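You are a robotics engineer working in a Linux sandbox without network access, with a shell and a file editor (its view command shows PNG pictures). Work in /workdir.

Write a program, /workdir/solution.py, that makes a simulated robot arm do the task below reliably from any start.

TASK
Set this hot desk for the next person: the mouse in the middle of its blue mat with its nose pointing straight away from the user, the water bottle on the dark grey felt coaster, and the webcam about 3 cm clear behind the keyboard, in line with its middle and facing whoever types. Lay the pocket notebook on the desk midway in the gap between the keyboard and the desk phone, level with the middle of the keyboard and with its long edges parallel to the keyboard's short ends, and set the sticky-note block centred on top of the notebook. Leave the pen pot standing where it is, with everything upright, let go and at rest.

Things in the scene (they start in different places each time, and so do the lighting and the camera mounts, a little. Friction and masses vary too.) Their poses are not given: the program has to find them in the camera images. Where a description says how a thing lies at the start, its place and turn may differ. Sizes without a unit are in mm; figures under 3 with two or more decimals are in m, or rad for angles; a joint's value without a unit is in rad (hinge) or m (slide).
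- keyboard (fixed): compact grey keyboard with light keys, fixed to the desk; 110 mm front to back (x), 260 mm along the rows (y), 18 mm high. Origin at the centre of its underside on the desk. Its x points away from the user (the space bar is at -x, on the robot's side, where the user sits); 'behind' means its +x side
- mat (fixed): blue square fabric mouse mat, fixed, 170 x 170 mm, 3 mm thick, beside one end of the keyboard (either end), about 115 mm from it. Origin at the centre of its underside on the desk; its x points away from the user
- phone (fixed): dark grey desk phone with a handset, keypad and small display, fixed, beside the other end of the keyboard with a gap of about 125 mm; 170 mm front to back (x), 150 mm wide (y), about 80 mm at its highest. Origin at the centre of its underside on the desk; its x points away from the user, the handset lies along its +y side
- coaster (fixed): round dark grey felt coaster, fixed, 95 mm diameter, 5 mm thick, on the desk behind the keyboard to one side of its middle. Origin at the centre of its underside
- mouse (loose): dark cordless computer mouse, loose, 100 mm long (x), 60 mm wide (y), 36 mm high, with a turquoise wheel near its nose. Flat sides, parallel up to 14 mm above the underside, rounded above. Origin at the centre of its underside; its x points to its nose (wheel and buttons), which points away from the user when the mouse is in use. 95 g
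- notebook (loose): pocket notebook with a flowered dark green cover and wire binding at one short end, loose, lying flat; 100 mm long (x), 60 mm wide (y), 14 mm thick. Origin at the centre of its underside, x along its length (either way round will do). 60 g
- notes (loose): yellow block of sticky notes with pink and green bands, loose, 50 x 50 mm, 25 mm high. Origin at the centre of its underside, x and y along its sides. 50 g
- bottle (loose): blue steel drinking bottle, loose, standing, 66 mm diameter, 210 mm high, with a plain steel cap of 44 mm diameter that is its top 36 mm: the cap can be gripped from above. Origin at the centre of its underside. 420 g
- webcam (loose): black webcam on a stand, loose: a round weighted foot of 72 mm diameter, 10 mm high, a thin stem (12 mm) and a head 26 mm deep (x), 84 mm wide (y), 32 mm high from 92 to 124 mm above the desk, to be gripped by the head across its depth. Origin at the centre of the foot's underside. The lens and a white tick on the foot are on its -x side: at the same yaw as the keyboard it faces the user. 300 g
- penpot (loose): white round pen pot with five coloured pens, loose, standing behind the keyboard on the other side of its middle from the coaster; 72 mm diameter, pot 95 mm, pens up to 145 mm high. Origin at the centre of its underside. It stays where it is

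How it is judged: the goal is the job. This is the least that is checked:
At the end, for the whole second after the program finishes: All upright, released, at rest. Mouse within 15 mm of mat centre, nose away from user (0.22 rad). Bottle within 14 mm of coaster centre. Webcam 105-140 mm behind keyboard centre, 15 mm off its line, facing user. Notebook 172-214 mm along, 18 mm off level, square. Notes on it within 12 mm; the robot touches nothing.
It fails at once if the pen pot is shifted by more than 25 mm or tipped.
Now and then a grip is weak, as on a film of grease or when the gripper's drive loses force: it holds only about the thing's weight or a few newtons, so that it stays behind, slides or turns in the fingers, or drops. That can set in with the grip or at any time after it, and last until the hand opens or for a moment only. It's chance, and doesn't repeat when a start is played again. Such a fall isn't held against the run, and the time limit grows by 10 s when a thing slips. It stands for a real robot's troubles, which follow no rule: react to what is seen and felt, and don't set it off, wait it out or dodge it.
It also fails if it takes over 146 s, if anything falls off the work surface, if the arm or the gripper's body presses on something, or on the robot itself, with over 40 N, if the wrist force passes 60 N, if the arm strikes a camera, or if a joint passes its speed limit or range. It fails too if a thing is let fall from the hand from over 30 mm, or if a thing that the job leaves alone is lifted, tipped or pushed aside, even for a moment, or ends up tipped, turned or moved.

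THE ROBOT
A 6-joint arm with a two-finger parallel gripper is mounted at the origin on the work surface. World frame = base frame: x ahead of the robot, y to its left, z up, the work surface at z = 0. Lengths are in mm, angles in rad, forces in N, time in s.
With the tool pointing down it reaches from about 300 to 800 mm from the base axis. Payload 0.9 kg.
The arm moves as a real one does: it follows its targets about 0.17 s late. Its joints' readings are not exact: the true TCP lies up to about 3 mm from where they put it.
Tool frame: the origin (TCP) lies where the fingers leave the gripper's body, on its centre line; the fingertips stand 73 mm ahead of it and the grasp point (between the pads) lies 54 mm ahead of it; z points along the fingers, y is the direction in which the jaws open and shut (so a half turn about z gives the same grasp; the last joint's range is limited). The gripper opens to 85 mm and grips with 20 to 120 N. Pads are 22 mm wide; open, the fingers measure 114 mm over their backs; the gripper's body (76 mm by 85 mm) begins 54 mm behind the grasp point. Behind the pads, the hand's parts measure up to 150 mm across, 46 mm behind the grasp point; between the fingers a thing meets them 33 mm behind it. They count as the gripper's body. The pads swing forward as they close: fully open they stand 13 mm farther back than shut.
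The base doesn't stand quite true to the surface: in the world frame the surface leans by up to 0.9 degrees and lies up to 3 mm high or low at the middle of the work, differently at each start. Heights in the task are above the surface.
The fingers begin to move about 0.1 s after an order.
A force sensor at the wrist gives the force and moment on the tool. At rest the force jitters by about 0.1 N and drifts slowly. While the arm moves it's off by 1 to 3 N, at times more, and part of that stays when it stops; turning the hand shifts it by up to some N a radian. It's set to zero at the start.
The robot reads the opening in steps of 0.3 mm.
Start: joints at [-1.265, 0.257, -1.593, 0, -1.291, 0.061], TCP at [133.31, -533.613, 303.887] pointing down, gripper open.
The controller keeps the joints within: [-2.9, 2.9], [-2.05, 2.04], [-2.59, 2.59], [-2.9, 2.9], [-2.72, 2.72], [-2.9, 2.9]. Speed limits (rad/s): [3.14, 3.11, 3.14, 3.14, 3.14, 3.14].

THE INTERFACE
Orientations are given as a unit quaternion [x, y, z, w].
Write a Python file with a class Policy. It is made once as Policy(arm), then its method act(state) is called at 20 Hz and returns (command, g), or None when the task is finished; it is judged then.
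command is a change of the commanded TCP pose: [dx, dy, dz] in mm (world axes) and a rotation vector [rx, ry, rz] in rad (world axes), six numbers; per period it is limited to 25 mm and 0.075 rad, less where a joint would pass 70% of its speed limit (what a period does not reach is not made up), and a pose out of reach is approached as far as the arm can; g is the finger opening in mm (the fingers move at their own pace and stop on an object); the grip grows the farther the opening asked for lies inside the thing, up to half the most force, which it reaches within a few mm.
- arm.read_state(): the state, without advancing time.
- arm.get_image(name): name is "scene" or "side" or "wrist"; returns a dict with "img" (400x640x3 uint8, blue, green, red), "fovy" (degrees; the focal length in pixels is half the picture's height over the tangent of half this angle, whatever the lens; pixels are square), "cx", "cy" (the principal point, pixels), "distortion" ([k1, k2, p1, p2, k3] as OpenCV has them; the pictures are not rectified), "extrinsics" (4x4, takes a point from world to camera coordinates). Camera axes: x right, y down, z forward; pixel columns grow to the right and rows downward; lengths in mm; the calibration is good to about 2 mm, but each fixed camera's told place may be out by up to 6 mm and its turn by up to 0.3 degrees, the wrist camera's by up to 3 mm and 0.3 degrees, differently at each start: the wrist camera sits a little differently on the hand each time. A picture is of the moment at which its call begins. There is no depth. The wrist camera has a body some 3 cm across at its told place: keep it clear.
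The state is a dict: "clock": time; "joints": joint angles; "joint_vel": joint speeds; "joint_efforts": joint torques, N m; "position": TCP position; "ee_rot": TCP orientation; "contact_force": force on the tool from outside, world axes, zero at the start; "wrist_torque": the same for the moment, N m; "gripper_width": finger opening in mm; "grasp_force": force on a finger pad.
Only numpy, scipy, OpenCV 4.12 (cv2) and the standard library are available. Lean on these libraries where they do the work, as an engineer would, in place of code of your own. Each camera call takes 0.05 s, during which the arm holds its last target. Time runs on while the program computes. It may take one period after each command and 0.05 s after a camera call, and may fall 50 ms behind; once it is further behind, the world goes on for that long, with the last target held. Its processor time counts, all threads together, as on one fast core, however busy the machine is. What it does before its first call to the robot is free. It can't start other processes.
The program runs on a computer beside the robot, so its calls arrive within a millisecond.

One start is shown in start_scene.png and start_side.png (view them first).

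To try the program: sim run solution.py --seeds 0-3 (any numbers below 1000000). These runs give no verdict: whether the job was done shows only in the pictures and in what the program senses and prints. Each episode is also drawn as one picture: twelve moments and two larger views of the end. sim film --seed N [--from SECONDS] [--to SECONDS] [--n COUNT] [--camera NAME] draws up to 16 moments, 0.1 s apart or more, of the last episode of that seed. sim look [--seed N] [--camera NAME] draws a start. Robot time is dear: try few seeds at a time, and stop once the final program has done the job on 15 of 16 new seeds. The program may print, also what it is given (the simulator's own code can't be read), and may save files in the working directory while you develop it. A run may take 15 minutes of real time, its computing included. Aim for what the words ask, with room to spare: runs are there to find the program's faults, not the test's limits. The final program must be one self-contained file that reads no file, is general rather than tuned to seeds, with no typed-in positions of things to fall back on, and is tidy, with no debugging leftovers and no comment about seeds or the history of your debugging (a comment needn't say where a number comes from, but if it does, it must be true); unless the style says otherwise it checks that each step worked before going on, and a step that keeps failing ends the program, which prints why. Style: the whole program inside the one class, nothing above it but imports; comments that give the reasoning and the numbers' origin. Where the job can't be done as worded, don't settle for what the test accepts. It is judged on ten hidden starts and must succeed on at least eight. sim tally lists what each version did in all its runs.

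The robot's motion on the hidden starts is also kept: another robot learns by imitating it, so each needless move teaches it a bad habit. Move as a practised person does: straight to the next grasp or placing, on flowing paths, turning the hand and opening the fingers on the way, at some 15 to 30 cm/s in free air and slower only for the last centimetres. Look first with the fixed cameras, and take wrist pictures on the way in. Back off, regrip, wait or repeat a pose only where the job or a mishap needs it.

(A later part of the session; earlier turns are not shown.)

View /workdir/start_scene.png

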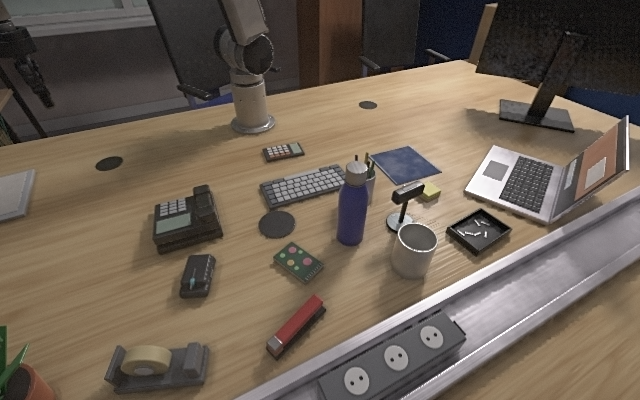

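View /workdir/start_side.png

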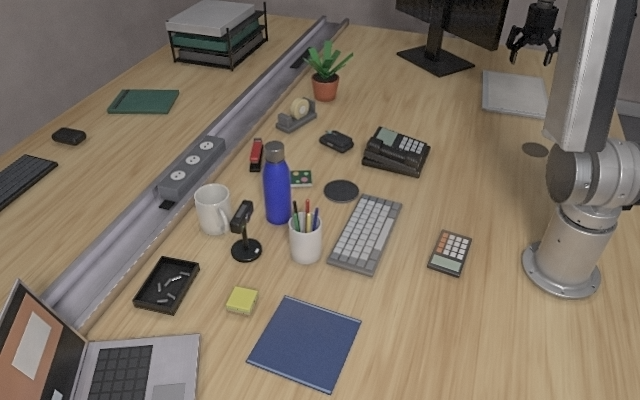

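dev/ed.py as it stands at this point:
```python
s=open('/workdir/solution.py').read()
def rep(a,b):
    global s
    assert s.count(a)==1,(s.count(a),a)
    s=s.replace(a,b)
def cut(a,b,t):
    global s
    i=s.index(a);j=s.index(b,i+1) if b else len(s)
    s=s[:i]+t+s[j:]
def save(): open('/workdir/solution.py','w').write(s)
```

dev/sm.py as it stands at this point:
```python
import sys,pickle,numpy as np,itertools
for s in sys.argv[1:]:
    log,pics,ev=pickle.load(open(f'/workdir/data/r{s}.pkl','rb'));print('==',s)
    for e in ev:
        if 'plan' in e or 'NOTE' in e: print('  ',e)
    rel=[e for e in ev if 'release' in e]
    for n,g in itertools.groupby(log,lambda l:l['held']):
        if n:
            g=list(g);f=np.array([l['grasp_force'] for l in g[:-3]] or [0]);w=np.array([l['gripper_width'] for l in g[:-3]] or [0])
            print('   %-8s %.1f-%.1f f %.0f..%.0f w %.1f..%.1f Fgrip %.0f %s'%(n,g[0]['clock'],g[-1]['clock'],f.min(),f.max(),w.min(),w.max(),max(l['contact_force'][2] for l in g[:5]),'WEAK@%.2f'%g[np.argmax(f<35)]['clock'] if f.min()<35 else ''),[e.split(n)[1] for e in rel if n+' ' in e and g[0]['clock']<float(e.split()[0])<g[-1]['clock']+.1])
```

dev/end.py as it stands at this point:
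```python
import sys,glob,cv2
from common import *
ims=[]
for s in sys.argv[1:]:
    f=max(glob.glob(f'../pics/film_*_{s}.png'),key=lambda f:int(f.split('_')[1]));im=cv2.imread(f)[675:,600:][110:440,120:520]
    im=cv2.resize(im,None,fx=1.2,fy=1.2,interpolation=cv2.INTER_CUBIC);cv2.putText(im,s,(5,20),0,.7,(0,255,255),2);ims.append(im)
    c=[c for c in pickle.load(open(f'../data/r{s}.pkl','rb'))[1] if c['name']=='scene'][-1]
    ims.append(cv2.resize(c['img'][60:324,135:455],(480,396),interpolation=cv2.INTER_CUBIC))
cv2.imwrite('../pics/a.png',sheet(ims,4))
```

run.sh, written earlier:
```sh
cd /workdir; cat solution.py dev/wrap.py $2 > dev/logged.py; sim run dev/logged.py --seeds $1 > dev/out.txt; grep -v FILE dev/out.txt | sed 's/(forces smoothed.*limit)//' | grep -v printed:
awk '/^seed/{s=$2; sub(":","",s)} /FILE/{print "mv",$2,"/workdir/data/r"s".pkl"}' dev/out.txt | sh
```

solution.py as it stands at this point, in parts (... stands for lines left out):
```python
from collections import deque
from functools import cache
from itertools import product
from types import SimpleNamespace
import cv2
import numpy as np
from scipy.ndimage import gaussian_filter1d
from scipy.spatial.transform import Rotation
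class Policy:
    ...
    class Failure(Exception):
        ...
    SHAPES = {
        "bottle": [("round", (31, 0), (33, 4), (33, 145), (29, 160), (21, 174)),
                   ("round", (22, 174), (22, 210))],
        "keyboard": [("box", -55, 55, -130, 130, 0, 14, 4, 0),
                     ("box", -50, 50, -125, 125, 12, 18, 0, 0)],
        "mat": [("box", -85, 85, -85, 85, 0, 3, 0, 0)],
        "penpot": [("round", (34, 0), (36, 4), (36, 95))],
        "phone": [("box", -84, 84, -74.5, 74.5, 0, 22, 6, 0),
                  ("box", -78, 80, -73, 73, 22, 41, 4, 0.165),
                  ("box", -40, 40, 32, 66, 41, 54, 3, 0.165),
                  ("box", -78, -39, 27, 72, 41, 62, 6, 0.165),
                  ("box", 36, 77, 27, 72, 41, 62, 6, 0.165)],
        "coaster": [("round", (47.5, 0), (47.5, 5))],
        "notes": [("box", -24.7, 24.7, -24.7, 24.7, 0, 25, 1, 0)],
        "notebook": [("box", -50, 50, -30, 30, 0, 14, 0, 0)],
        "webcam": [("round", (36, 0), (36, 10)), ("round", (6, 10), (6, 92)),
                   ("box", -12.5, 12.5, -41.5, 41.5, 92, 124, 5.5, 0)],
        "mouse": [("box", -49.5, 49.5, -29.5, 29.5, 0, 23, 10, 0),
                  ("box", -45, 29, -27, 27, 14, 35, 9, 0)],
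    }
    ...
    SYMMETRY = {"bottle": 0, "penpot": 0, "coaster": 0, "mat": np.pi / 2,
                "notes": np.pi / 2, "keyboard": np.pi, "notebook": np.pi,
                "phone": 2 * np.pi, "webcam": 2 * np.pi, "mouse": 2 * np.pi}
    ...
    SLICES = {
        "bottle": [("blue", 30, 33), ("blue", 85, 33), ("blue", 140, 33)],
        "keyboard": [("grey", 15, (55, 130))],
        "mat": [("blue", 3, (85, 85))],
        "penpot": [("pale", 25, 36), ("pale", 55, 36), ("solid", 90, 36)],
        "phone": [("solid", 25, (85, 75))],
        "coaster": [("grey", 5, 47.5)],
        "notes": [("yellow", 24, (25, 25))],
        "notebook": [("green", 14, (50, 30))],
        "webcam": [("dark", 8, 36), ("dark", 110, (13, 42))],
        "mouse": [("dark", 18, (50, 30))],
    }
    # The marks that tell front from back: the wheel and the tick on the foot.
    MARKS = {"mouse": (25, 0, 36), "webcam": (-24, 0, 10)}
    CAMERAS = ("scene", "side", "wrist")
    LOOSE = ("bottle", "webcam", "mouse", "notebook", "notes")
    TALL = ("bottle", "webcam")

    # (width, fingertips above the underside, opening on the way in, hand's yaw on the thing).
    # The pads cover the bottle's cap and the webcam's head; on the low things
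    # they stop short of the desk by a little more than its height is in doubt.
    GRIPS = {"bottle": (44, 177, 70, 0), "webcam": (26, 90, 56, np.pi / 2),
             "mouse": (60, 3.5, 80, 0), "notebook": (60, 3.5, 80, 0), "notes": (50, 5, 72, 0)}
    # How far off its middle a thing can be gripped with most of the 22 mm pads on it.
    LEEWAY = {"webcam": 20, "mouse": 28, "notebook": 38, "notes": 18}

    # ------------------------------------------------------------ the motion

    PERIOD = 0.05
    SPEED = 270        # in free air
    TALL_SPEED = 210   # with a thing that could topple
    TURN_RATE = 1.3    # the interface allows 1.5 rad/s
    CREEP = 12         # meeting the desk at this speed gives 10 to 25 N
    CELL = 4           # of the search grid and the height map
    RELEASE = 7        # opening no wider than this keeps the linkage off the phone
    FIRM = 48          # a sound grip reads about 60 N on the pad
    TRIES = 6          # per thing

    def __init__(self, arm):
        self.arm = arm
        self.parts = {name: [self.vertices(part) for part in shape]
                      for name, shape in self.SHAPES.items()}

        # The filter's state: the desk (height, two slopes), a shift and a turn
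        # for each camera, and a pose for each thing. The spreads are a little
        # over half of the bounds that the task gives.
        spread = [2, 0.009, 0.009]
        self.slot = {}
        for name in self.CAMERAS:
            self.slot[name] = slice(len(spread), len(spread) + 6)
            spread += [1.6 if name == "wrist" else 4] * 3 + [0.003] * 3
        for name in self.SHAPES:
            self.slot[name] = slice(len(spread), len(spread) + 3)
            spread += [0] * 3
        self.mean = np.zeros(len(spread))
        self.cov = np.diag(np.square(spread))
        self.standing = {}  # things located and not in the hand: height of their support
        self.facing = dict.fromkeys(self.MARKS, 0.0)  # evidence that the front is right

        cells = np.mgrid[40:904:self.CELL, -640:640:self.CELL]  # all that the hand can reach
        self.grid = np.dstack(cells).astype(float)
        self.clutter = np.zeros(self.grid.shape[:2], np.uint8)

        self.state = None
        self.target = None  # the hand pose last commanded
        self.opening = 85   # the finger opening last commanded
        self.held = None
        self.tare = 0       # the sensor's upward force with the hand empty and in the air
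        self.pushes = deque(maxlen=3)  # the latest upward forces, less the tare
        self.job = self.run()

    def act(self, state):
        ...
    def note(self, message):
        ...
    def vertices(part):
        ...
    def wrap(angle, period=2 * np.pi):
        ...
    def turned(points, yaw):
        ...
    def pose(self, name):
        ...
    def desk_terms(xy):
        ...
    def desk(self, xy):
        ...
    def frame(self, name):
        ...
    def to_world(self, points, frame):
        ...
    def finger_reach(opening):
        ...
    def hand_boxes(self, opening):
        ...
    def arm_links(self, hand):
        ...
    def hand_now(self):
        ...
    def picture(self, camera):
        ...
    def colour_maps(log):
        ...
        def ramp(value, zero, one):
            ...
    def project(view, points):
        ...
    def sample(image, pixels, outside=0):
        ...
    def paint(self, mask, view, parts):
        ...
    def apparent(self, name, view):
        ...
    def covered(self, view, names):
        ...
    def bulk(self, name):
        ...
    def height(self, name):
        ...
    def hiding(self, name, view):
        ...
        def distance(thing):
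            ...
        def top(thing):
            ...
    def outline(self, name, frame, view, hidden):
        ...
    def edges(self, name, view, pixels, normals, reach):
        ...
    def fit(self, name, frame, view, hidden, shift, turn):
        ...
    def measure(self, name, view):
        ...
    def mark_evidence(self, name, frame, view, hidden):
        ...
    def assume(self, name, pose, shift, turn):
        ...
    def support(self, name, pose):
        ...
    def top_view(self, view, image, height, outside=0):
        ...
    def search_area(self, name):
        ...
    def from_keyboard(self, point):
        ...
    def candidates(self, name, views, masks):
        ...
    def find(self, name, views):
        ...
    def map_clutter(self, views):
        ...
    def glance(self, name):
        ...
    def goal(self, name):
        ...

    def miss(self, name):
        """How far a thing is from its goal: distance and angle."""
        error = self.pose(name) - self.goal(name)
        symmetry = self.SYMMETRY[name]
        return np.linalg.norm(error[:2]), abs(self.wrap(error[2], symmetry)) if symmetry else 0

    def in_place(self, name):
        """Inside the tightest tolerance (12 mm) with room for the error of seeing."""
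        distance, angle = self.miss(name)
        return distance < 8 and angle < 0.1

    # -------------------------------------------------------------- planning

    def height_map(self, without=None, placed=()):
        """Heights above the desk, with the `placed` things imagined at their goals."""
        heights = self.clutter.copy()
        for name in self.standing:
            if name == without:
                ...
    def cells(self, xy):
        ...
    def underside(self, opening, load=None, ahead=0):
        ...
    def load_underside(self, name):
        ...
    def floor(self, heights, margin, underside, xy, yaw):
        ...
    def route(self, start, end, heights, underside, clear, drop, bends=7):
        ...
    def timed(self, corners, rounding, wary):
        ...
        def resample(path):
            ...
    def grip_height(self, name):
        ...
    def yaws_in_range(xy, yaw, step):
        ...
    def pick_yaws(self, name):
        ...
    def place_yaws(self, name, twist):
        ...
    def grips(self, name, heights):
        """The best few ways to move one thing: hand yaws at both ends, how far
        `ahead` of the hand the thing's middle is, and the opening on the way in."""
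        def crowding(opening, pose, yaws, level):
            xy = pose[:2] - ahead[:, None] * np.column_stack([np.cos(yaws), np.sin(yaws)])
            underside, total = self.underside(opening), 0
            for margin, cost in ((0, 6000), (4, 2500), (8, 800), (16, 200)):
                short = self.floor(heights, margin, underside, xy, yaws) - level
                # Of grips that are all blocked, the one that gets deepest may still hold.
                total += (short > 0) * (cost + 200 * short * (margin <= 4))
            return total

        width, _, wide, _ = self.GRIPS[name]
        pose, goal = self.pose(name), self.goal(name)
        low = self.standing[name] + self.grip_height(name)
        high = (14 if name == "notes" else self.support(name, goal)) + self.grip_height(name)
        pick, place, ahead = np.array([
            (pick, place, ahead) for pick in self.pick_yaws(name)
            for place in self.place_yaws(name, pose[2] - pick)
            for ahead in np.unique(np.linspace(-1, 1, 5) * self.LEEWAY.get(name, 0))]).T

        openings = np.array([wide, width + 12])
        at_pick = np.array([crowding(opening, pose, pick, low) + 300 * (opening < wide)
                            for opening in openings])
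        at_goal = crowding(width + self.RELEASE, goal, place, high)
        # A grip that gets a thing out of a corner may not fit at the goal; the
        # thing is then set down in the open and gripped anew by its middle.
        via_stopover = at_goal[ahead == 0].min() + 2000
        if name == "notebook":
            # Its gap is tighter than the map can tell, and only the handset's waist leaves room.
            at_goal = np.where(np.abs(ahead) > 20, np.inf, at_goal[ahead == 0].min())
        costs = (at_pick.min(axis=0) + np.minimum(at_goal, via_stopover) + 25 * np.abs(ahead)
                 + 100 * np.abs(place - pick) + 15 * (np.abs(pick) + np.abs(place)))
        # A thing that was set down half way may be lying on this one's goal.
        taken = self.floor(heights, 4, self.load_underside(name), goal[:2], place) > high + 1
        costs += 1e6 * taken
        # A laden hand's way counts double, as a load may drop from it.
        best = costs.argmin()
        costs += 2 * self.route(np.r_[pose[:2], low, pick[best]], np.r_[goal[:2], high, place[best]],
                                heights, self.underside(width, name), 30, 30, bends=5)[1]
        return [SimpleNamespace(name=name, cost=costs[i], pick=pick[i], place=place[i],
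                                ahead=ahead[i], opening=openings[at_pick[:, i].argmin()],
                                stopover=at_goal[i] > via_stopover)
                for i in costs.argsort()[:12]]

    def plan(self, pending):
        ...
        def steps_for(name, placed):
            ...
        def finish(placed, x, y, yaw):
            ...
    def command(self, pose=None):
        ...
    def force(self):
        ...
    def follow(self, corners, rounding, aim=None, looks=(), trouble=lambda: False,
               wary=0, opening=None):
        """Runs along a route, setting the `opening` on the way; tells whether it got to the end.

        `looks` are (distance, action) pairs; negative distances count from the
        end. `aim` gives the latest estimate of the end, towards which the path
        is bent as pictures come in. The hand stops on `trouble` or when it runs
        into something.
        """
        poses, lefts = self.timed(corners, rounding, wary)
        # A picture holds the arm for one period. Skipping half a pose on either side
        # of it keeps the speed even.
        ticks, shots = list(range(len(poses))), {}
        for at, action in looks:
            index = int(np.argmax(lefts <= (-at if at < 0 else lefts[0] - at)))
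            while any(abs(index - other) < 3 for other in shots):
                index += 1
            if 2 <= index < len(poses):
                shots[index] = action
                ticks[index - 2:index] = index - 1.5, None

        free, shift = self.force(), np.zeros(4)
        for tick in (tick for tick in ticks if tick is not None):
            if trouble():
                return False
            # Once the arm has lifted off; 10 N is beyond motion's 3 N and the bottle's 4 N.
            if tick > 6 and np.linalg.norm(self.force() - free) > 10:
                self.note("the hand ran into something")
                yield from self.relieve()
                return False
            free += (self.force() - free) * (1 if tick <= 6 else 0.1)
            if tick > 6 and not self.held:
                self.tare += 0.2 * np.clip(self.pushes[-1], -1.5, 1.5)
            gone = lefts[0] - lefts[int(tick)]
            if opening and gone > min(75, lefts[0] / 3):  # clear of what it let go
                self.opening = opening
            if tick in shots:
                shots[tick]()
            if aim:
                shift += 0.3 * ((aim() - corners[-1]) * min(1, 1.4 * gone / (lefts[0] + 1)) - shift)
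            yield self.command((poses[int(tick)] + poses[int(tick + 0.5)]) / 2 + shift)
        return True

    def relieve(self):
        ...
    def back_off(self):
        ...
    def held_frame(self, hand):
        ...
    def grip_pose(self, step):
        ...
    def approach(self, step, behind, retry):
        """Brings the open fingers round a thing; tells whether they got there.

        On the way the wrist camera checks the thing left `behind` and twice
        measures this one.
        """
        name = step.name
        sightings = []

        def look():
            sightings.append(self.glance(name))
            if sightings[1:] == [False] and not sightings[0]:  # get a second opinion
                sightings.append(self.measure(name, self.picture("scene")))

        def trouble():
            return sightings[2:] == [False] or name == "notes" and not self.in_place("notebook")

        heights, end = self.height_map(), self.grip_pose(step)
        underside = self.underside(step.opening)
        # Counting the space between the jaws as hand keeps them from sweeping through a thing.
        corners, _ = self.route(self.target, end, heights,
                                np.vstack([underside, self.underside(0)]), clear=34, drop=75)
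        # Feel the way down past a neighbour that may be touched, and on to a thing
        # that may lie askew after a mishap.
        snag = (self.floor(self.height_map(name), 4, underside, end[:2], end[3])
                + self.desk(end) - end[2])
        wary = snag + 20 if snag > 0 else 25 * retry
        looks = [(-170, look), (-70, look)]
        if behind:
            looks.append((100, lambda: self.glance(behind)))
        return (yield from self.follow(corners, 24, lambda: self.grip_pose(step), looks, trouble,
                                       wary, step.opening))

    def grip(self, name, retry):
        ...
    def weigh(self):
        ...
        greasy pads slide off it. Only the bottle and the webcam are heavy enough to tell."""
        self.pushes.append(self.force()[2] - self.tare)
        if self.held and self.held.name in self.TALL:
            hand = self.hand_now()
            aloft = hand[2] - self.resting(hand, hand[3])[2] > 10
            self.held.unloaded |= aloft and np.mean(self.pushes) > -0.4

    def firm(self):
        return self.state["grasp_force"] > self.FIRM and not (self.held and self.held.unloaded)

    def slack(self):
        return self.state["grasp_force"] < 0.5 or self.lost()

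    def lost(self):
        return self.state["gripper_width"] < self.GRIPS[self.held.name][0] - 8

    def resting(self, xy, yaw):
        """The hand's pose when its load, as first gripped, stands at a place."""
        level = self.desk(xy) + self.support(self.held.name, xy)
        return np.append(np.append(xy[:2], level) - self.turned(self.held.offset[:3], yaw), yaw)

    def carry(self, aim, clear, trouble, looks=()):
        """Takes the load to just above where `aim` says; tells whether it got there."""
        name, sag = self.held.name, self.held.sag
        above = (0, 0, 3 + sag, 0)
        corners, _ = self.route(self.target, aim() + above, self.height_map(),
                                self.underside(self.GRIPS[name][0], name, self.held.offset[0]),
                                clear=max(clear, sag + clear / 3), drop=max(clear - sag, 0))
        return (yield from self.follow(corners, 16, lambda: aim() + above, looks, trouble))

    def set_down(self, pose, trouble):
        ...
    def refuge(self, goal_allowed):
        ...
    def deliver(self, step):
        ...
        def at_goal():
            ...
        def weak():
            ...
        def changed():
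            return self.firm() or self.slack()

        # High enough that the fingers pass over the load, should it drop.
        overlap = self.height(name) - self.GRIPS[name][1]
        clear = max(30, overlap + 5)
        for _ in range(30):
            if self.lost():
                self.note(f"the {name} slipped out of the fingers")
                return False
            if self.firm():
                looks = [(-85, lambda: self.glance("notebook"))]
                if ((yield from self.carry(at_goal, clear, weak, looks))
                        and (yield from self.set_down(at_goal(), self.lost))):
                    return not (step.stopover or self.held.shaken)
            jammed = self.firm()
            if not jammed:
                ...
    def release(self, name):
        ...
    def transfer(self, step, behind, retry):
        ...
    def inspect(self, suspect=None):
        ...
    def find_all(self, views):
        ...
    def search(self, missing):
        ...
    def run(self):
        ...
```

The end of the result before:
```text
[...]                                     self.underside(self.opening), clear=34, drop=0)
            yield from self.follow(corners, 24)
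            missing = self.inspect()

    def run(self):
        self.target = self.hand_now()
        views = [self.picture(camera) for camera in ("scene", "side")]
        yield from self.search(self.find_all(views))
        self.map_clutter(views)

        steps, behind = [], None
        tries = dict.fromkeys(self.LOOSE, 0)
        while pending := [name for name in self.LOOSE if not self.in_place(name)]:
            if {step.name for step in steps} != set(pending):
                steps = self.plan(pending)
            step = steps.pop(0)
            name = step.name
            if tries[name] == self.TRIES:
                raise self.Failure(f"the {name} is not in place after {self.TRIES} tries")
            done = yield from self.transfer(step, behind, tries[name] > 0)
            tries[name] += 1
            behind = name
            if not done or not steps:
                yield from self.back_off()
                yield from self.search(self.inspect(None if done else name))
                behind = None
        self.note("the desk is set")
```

```bash
cd /workdir/dev; python3 - <<'E'
from ed import *
cut('        # Feel the way down','        looks = [(-170','''        others = self.height_map(name)
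        blocked, snag = (self.floor(others, margin, underside, end[:2], end[3])
                         + self.desk(end) - end[2] for margin in (0, 4))
        if retry and blocked > 30:
            raise self.Failure(f"there is no room for the hand beside the {name}")
        # Feel the way down past a neighbour that may be touched, and on to a thing
        # that may lie askew after a mishap.
        wary = max(snag + 20 if snag > 0 else 0, 35 * retry)
''')
cut('    def miss(','    # -----','''    def in_place(self, name):
        """Within two thirds of the task's tolerance, which leaves room for the error of seeing."""
        error, period = self.pose(name) - self.goal(name), self.SYMMETRY[name]
        square = not period or abs(self.wrap(error[2], period)) < 0.1
        return square and np.linalg.norm(error[:2]) < self.TOLERANCE[name] * 2 / 3

''')
rep('''    TALL = ("bottle", "webcam")
''','''    TALL = ("bottle", "webcam")
    TOLERANCE = {"bottle": 14, "webcam": 15, "mouse": 15, "notebook": 18, "notes": 12}
''')
rep('''        self.arm = arm
''','''        self.arm = arm
        cv2.setNumThreads(1)  # the time of all threads is counted, so more gain nothing
''')
rep('''    def carry(self, aim, clear, trouble, looks=()):
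        """Takes the load to just above where `aim` says; tells whether it got there."""
''','''    def carry(self, aim, clear, trouble, looks=()):
        """Takes the load to just above where `aim` says; tells whether it got there."""
''')
rep('''        above = (0, 0, 3 + sag, 0)''','''        above = (0, 0, 3 + sag, 0)  # 3 mm for the doubt in the desk's height''')
rep('''    def firm(self):
''','''    def firm(self):
        """The grip is sound."""
''')
rep('''    def slack(self):
''','''    def slack(self):
        """The pads feel nothing."""
''')
rep('''    def lost(self):
''','''    def lost(self):
        """The fingers have closed too far for the load to be between them."""
''')
rep('            jammed = self.firm()\n','            jammed = self.firm()  # stopped by an obstacle, not by the grip\n')
rep('gives 10 to 25 N','gives up to about 25 N')
rep('''        # A laden hand's way counts double, as a load may drop from it.
        best = costs.argmin()
        costs += 2 * self.route(np.r_[pose[:2], low, pick[best]], np.r_[goal[:2], high, place[best]],
                                heights, self.underside(width, name), 30, 30, bends=5)[1]
''','''        best = costs.argmin()
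        _, way = self.route(np.r_[pose[:2], low, pick[best]], np.r_[goal[:2], high, place[best]],
                            heights, self.underside(width, name), clear=30, drop=30, bends=5)
        costs += 2 * way  # a laden hand's way counts double, as a load may drop from it
''')
rep('''                shift += 0.3 * ((aim() - corners[-1]) * min(1, 1.4 * gone / (lefts[0] + 1)) - shift)''','''                share = min(1, 1.4 * gone / (lefts[0] + 1))
                shift += 0.3 * (share * (aim() - corners[-1]) - shift)''')
save()
E
cat >> wrap.py <<'E'
    def miss(s,n):
        e=s.pose(n)-s.goal(n);p=s.SYMMETRY[n]
        return np.linalg.norm(e[:2]),abs(s.wrap(e[2],p)) if p else 0
E
awk 'length>100{print FILENAME": "FNR}' ../solution.py; sed -n 1,135p ../solution.py; OMP_NUM_THREADS=1 python3 pl.py 0 79; sh run.sh 1000-1007 | grep -v drawn;  python3 sm.py $(seq 1000 1007) | grep -e == -e WEAK -e plan;python3 end.py $(seq 1000 1007)
```

View /workdir/pics/a.png

```text
from collections import deque
from functools import cache
from itertools import product
from types import SimpleNamespace

import cv2
import numpy as np
from scipy.ndimage import gaussian_filter1d
from scipy.spatial.transform import Rotation


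class Policy:
    """Sets the hot desk with five pick-and-place moves.

    Seeing: each thing is found by colour and size in the two fixed cameras,
    then its outline is fitted to the edges in every picture taken. One Kalman
    filter holds the things' poses, the lean of the desk and the cameras'
    mounting errors, so a close wrist picture of one thing improves them all.

    Moving: the order, the grips and the paths are chosen on a height map. The
    job is a generator that yields one command per control period.

    Units are mm, rad, N and s. A thing's pose is (x, y, yaw); the hand always
    points down and its pose is (x, y, z, yaw) of the TCP.
    """

    class Failure(Exception):
        """A step cannot be done; the message says why."""

    # ------------------------------------------------------------ the things

    # Each thing is a union of convex parts. Sizes start from the task's; the
    # rounding and the smaller features were fitted or judged in wrist pictures.
    #   ("box", x0, x1, y0, y1, z0, z1, edge radius, rise of z per mm of x)
    #   ("round", (radius, z), ...)
    SHAPES = {
        "bottle": [("round", (31, 0), (33, 4), (33, 145), (29, 160), (21, 174)),
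                   ("round", (22, 174), (22, 210))],
        "keyboard": [("box", -55, 55, -130, 130, 0, 14, 4, 0),
                     ("box", -50, 50, -125, 125, 12, 18, 0, 0)],
        "mat": [("box", -85, 85, -85, 85, 0, 3, 0, 0)],
        "penpot": [("round", (34, 0), (36, 4), (36, 95))],
        "phone": [("box", -84, 84, -74.5, 74.5, 0, 22, 6, 0),
                  ("box", -78, 80, -73, 73, 22, 41, 4, 0.165),
                  ("box", -40, 40, 32, 66, 41, 54, 3, 0.165),
                  ("box", -78, -39, 27, 72, 41, 62, 6, 0.165),
                  ("box", 36, 77, 27, 72, 41, 62, 6, 0.165)],
        "coaster": [("round", (47.5, 0), (47.5, 5))],
        "notes": [("box", -24.7, 24.7, -24.7, 24.7, 0, 25, 1, 0)],
        "notebook": [("box", -50, 50, -30, 30, 0, 14, 0, 0)],
        "webcam": [("round", (36, 0), (36, 10)), ("round", (6, 10), (6, 92)),
                   ("box", -12.5, 12.5, -41.5, 41.5, 92, 124, 5.5, 0)],
        "mouse": [("box", -49.5, 49.5, -29.5, 29.5, 0, 23, 10, 0),
                  ("box", -45, 29, -27, 27, 14, 35, 9, 0)],
    }
    # The turn after which a thing looks the same; 0 for round things.
    SYMMETRY = {"bottle": 0, "penpot": 0, "coaster": 0, "mat": np.pi / 2,
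                "notes": np.pi / 2, "keyboard": np.pi, "notebook": np.pi,
                "phone": 2 * np.pi, "webcam": 2 * np.pi, "mouse": 2 * np.pi}
    # Level slices to search for: (colour, height, radius or half sides).
    SLICES = {
        "bottle": [("blue", 30, 33), ("blue", 85, 33), ("blue", 140, 33)],
        "keyboard": [("grey", 15, (55, 130))],
        "mat": [("blue", 3, (85, 85))],
        "penpot": [("pale", 25, 36), ("pale", 55, 36), ("solid", 90, 36)],
        "phone": [("solid", 25, (85, 75))],
        "coaster": [("grey", 5, 47.5)],
        "notes": [("yellow", 24, (25, 25))],
        "notebook": [("green", 14, (50, 30))],
        "webcam": [("dark", 8, 36), ("dark", 110, (13, 42))],
        "mouse": [("dark", 18, (50, 30))],
    }
    # The marks that tell front from back: the wheel and the tick on the foot.
    MARKS = {"mouse": (25, 0, 36), "webcam": (-24, 0, 10)}
    CAMERAS = ("scene", "side", "wrist")
    LOOSE = ("bottle", "webcam", "mouse", "notebook", "notes")
    TALL = ("bottle", "webcam")
    TOLERANCE = {"bottle": 14, "webcam": 15, "mouse": 15, "notebook": 18, "notes": 12}

    # (width, fingertips above the underside, opening on the way in, hand's yaw on the thing).
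    # The pads cover the bottle's cap and the webcam's head; on the low things
    # they stop short of the desk by a little more than its height is in doubt.
    GRIPS = {"bottle": (44, 177, 70, 0), "webcam": (26, 90, 56, np.pi / 2),
             "mouse": (60, 3.5, 80, 0), "notebook": (60, 3.5, 80, 0), "notes": (50, 5, 72, 0)}
    # How far off its middle a thing can be gripped with most of the 22 mm pads on it.
    LEEWAY = {"webcam": 20, "mouse": 28, "notebook": 38, "notes": 18}

    # ------------------------------------------------------------ the motion

    PERIOD = 0.05
    SPEED = 270        # in free air
    TALL_SPEED = 210   # with a thing that could topple
    TURN_RATE = 1.3    # the interface allows 1.5 rad/s
    CREEP = 12         # meeting the desk at this speed gives up to about 25 N
    CELL = 4           # of the search grid and the height map
    RELEASE = 7        # opening no wider than this keeps the linkage off the phone
    FIRM = 48          # a sound grip reads about 60 N on the pad
    TRIES = 6          # per thing

    def __init__(self, arm):
        self.arm = arm
        cv2.setNumThreads(1)  # the time of all threads is counted, so more gain nothing
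        self.parts = {name: [self.vertices(part) for part in shape]
                      for name, shape in self.SHAPES.items()}

        # The filter's state: the desk (height, two slopes), a shift and a turn
        # for each camera, and a pose for each thing. The spreads are a little
        # over half of the bounds that the task gives.
        spread = [2, 0.009, 0.009]
        self.slot = {}
        for name in self.CAMERAS:
            self.slot[name] = slice(len(spread), len(spread) + 6)
            spread += [1.6 if name == "wrist" else 4] * 3 + [0.003] * 3
        for name in self.SHAPES:
            self.slot[name] = slice(len(spread), len(spread) + 3)
            spread += [0] * 3
        self.mean = np.zeros(len(spread))
        self.cov = np.diag(np.square(spread))
        self.standing = {}  # things located and not in the hand: height of their support
        self.facing = dict.fromkeys(self.MARKS, 0.0)  # evidence that the front is right

        cells = np.mgrid[40:904:self.CELL, -640:640:self.CELL]  # all that the hand can reach
        self.grid = np.dstack(cells).astype(float)
        self.clutter = np.zeros(self.grid.shape[:2], np.uint8)

        self.state = None
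        self.target = None  # the hand pose last commanded
        self.opening = 85   # the finger opening last commanded
        self.held = None
        self.tare = 0       # the sensor's upward force with the hand empty and in the air
        self.pushes = deque(maxlen=3)  # the latest upward forces, less the tare
        self.job = self.run()

    def act(self, state):
        self.state = state
8 1.5s 193 [('penpot', array([0.44, 0.84], dtype=float32))]
10 1.5s -195 [('notebook', [8, 4], 0.0, 72, False)]
12 1.3s -195 [('notes', [8, 16], -9.0, 72, False)]
13 1.5s -189 
19 1.3s 195 [('notebook', [16, 12], 19.0, 80, False)]
23 1.4s -189 
36 1.3s -191 [('notebook', [8, 0], -38.0, 80, True)]
42 1.2s -189 
49 1.3s -197 [('notebook', [16, 8], 19.0, 80, False)]
52 1.2s -189 
60 1.3s -193 [('mouse', [16, 16], -14.0, 80, False)]
66 1.4s 194 [('notebook', [12, 12], -19.0, 80, False)]
71 1.4s 187 [('webcam', [8, 16], 0.0, 38, False)]
seed 1000: ran (31.02 s, 1.23 s of it while the program computed)
  peaks : {'wrist_N': 22.13, 'joint_speed': 0.52}
    5.6 s: the grip on the notebook has weakened
    29.6 s: the desk is set
    miss {'bottle': (0.44, 0.0), 'webcam': (0.73, 0.01), 'mouse': (2.08, 0.0), 'notebook': (0.61, 0.01), 'notes': (3.04, 0.01)}
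seed 1001: ran (37.07 s, 1.32 s of it while the program computed)
  peaks : {'wrist_N': 27.0, 'joint_speed': 0.3}
    16.5 s: the grip on the notes has weakened
    35.6 s: the desk is set
    miss {'bottle': (0.94, 0.0), 'webcam': (1.52, 0.0), 'mouse': (2.45, 0.04), 'notebook': (2.39, 0.01), 'notes': (0.83, 0.0)}
seed 1002: ran (31.16 s, 1.11 s of it while the program computed)
  peaks : {'wrist_N': 21.97, 'joint_speed': 0.5}
    29.7 s: the desk is set
    miss {'bottle': (0.76, 0.0), 'webcam': (2.54, 0.01), 'mouse': (2.15, 0.01), 'notebook': (0.96, 0.01), 'notes': (1.69, 0.0)}
seed 1003: ran (36.94 s, 1.24 s of it while the program computed)
  peaks : {'wrist_N': 24.58, 'joint_speed': 0.5}
    26.7 s: the grip on the notes has weakened
    27.0 s: the notes slipped out of the fingers
    35.5 s: the desk is set
    miss {'bottle': (3.59, 0.0), 'webcam': (0.73, 0.02), 'mouse': (2.96, 0.01), 'notebook': (0.39, 0.0), 'notes': (2.17, 0.0)}
seed 1004: ran (36.74 s, 1.44 s of it while the program computed)
  peaks : {'wrist_N': 23.1, 'joint_speed': 0.34}
    10.1 s: the grip on the notebook has weakened
    31.7 s: the grip on the bottle has weakened
    35.2 s: the desk is set
    miss {'bottle': (0.59, 0.0), 'webcam': (2.68, 0.0), 'mouse': (2.89, 0.02), 'notebook': (2.12, 0.0), 'notes': (1.51, 0.0)}
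seed 1005: ran (34.06 s, 1.16 s of it while the program computed)
  peaks : {'wrist_N': 23.07, 'joint_speed': 0.54}
    23.1 s: the grip on the notes has weakened
    32.6 s: the desk is set
    miss {'bottle': (0.52, 0.0), 'webcam': (3.48, 0.01), 'mouse': (7.56, 0.01), 'notebook': (2.68, 0.01), 'notes': (1.0, 0.04)}
seed 1006: ran (30.05 s, 1.1 s of it while the program computed)
  peaks : {'wrist_N': 26.51, 'joint_speed': 0.5}
    28.6 s: the desk is set
    miss {'bottle': (1.0, 0.0), 'webcam': (0.69, 0.04), 'mouse': (1.24, 0.0), 'notebook': (1.31, 0.0), 'notes': (1.56, 0.0)}
seed 1007: ran (32.75 s, 1.1 s of it while the program computed)
  peaks : {'wrist_N': 26.35, 'joint_speed': 0.3}
    31.3 s: the desk is set
    miss {'bottle': (4.04, 0.0), 'webcam': (1.08, 0.02), 'mouse': (1.53, 0.01), 'notebook': (1.19, 0.01), 'notes': (0.68, 0.0)}
8 run
== 1000
   0.00 plan ['notebook 0.4 -0.0 a0 o80', 'mouse -0.6 -0.0 a0 o80', 'bottle -0.2 -0.2 a0 o70', 'webcam -1.4 -1.6 a0 o56', 'notes -1.3 -1.6 a0 o72']
   notebook 4.3-7.3 f 28..64 w 57.7..59.1 Fgrip 22 WEAK@5.62 [' dz -0.5 F [-1.2  1.8  4.3]']
== 1001
   0.00 plan ['mouse 0.5 0.0 a0 o80', 'notebook -0.1 0.1 a0 o80', 'notes -0.3 0.1 a0 o72', 'bottle 0.3 0.4 a0 o70', 'webcam 1.0 1.6 a0 o56']
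   19.18 plan ['notes -0.3 0.1 a0 o72', 'bottle 0.3 0.4 a0 o70', 'webcam 1.0 1.6 a0 o56']
   notes    16.3-18.2 f 9..65 w 48.6..49.7 Fgrip 10 WEAK@16.52 [' dz -2.4 F [-0.6 -0.5  1. ]']
== 1002
   0.00 plan ['notebook -0.3 -0.0 a0 o80', 'webcam -1.5 -1.6 a0 o56', 'mouse -0.5 -0.0 a0 o80', 'bottle -0.2 -0.2 a0 o70', 'notes -0.1 -0.0 a0 o72']
== 1003
   0.00 plan ['bottle -1.2 -1.2 a0 o70', 'webcam -1.9 -1.5 a0 o56', 'notebook 0.3 0.0 a0 o80', 'mouse -0.0 0.0 a0 o80', 'notes -0.3 -1.5 a0 o72']
   28.12 plan ['notes -0.3 0.0 a0 o72']
   notes    26.5-27.2 f 0..67 w 36.1..50.0 Fgrip 18 WEAK@26.72 [' dz 21.6 F [0.  0.  0.6]']
== 1004
   0.00 plan ['webcam -1.5 -1.6 a0 o56', 'notebook -0.2 -0.0 a0 o80', 'bottle -0.2 -0.2 a0 o70', 'mouse -0.6 -0.0 a0 o80', 'notes 0.4 -0.0 a0 o72']
   12.59 plan ['notebook -0.2 -0.0 a0 o80', 'mouse -0.6 -0.0 a0 o80', 'notes 0.4 -0.0 a0 o72', 'bottle -0.2 -0.2 a0 o70']
   notebook 9.9-11.6 f 14..67 w 57.7..59.6 Fgrip 24 WEAK@10.14 [' dz -2.3 F [0.1 0.1 1.2]']
   bottle   31.2-34.2 f 35..67 w 42.3..43.2 Fgrip 15 WEAK@31.77 [' dz 6.1 F [ 0.3 -1.6  9.4]']
== 1005
   0.00 plan ['mouse -0.5 0.0 a14 o80', 'webcam 0.9 1.6 a0 o56', 'notebook 0.3 0.0 a0 o80', 'notes -0.0 0.0 a0 o72', 'bottle -0.2 -0.2 a0 o70']
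   notes    21.4-25.1 f 3..69 w 48.3..50.0 Fgrip 6 WEAK@23.10 [' dz 9.4 F [ 1.7 -4.7 22. ]']
== 1006
   0.00 plan ['notebook -0.3 -0.0 a0 o80', 'notes 0.2 -0.0 a0 o72', 'bottle -0.2 -0.2 a0 o70', 'mouse -0.0 -0.1 a0 o80', 'webcam 1.4 1.5 a0 o56']
== 1007
   0.00 plan ['notebook -0.3 -0.1 a0 o80', 'mouse 0.3 -0.1 a0 o80', 'bottle 0.3 0.8 a0 o70', 'webcam 1.4 1.5 a0 o56', 'notes 1.1 1.5 a0 o72']
```

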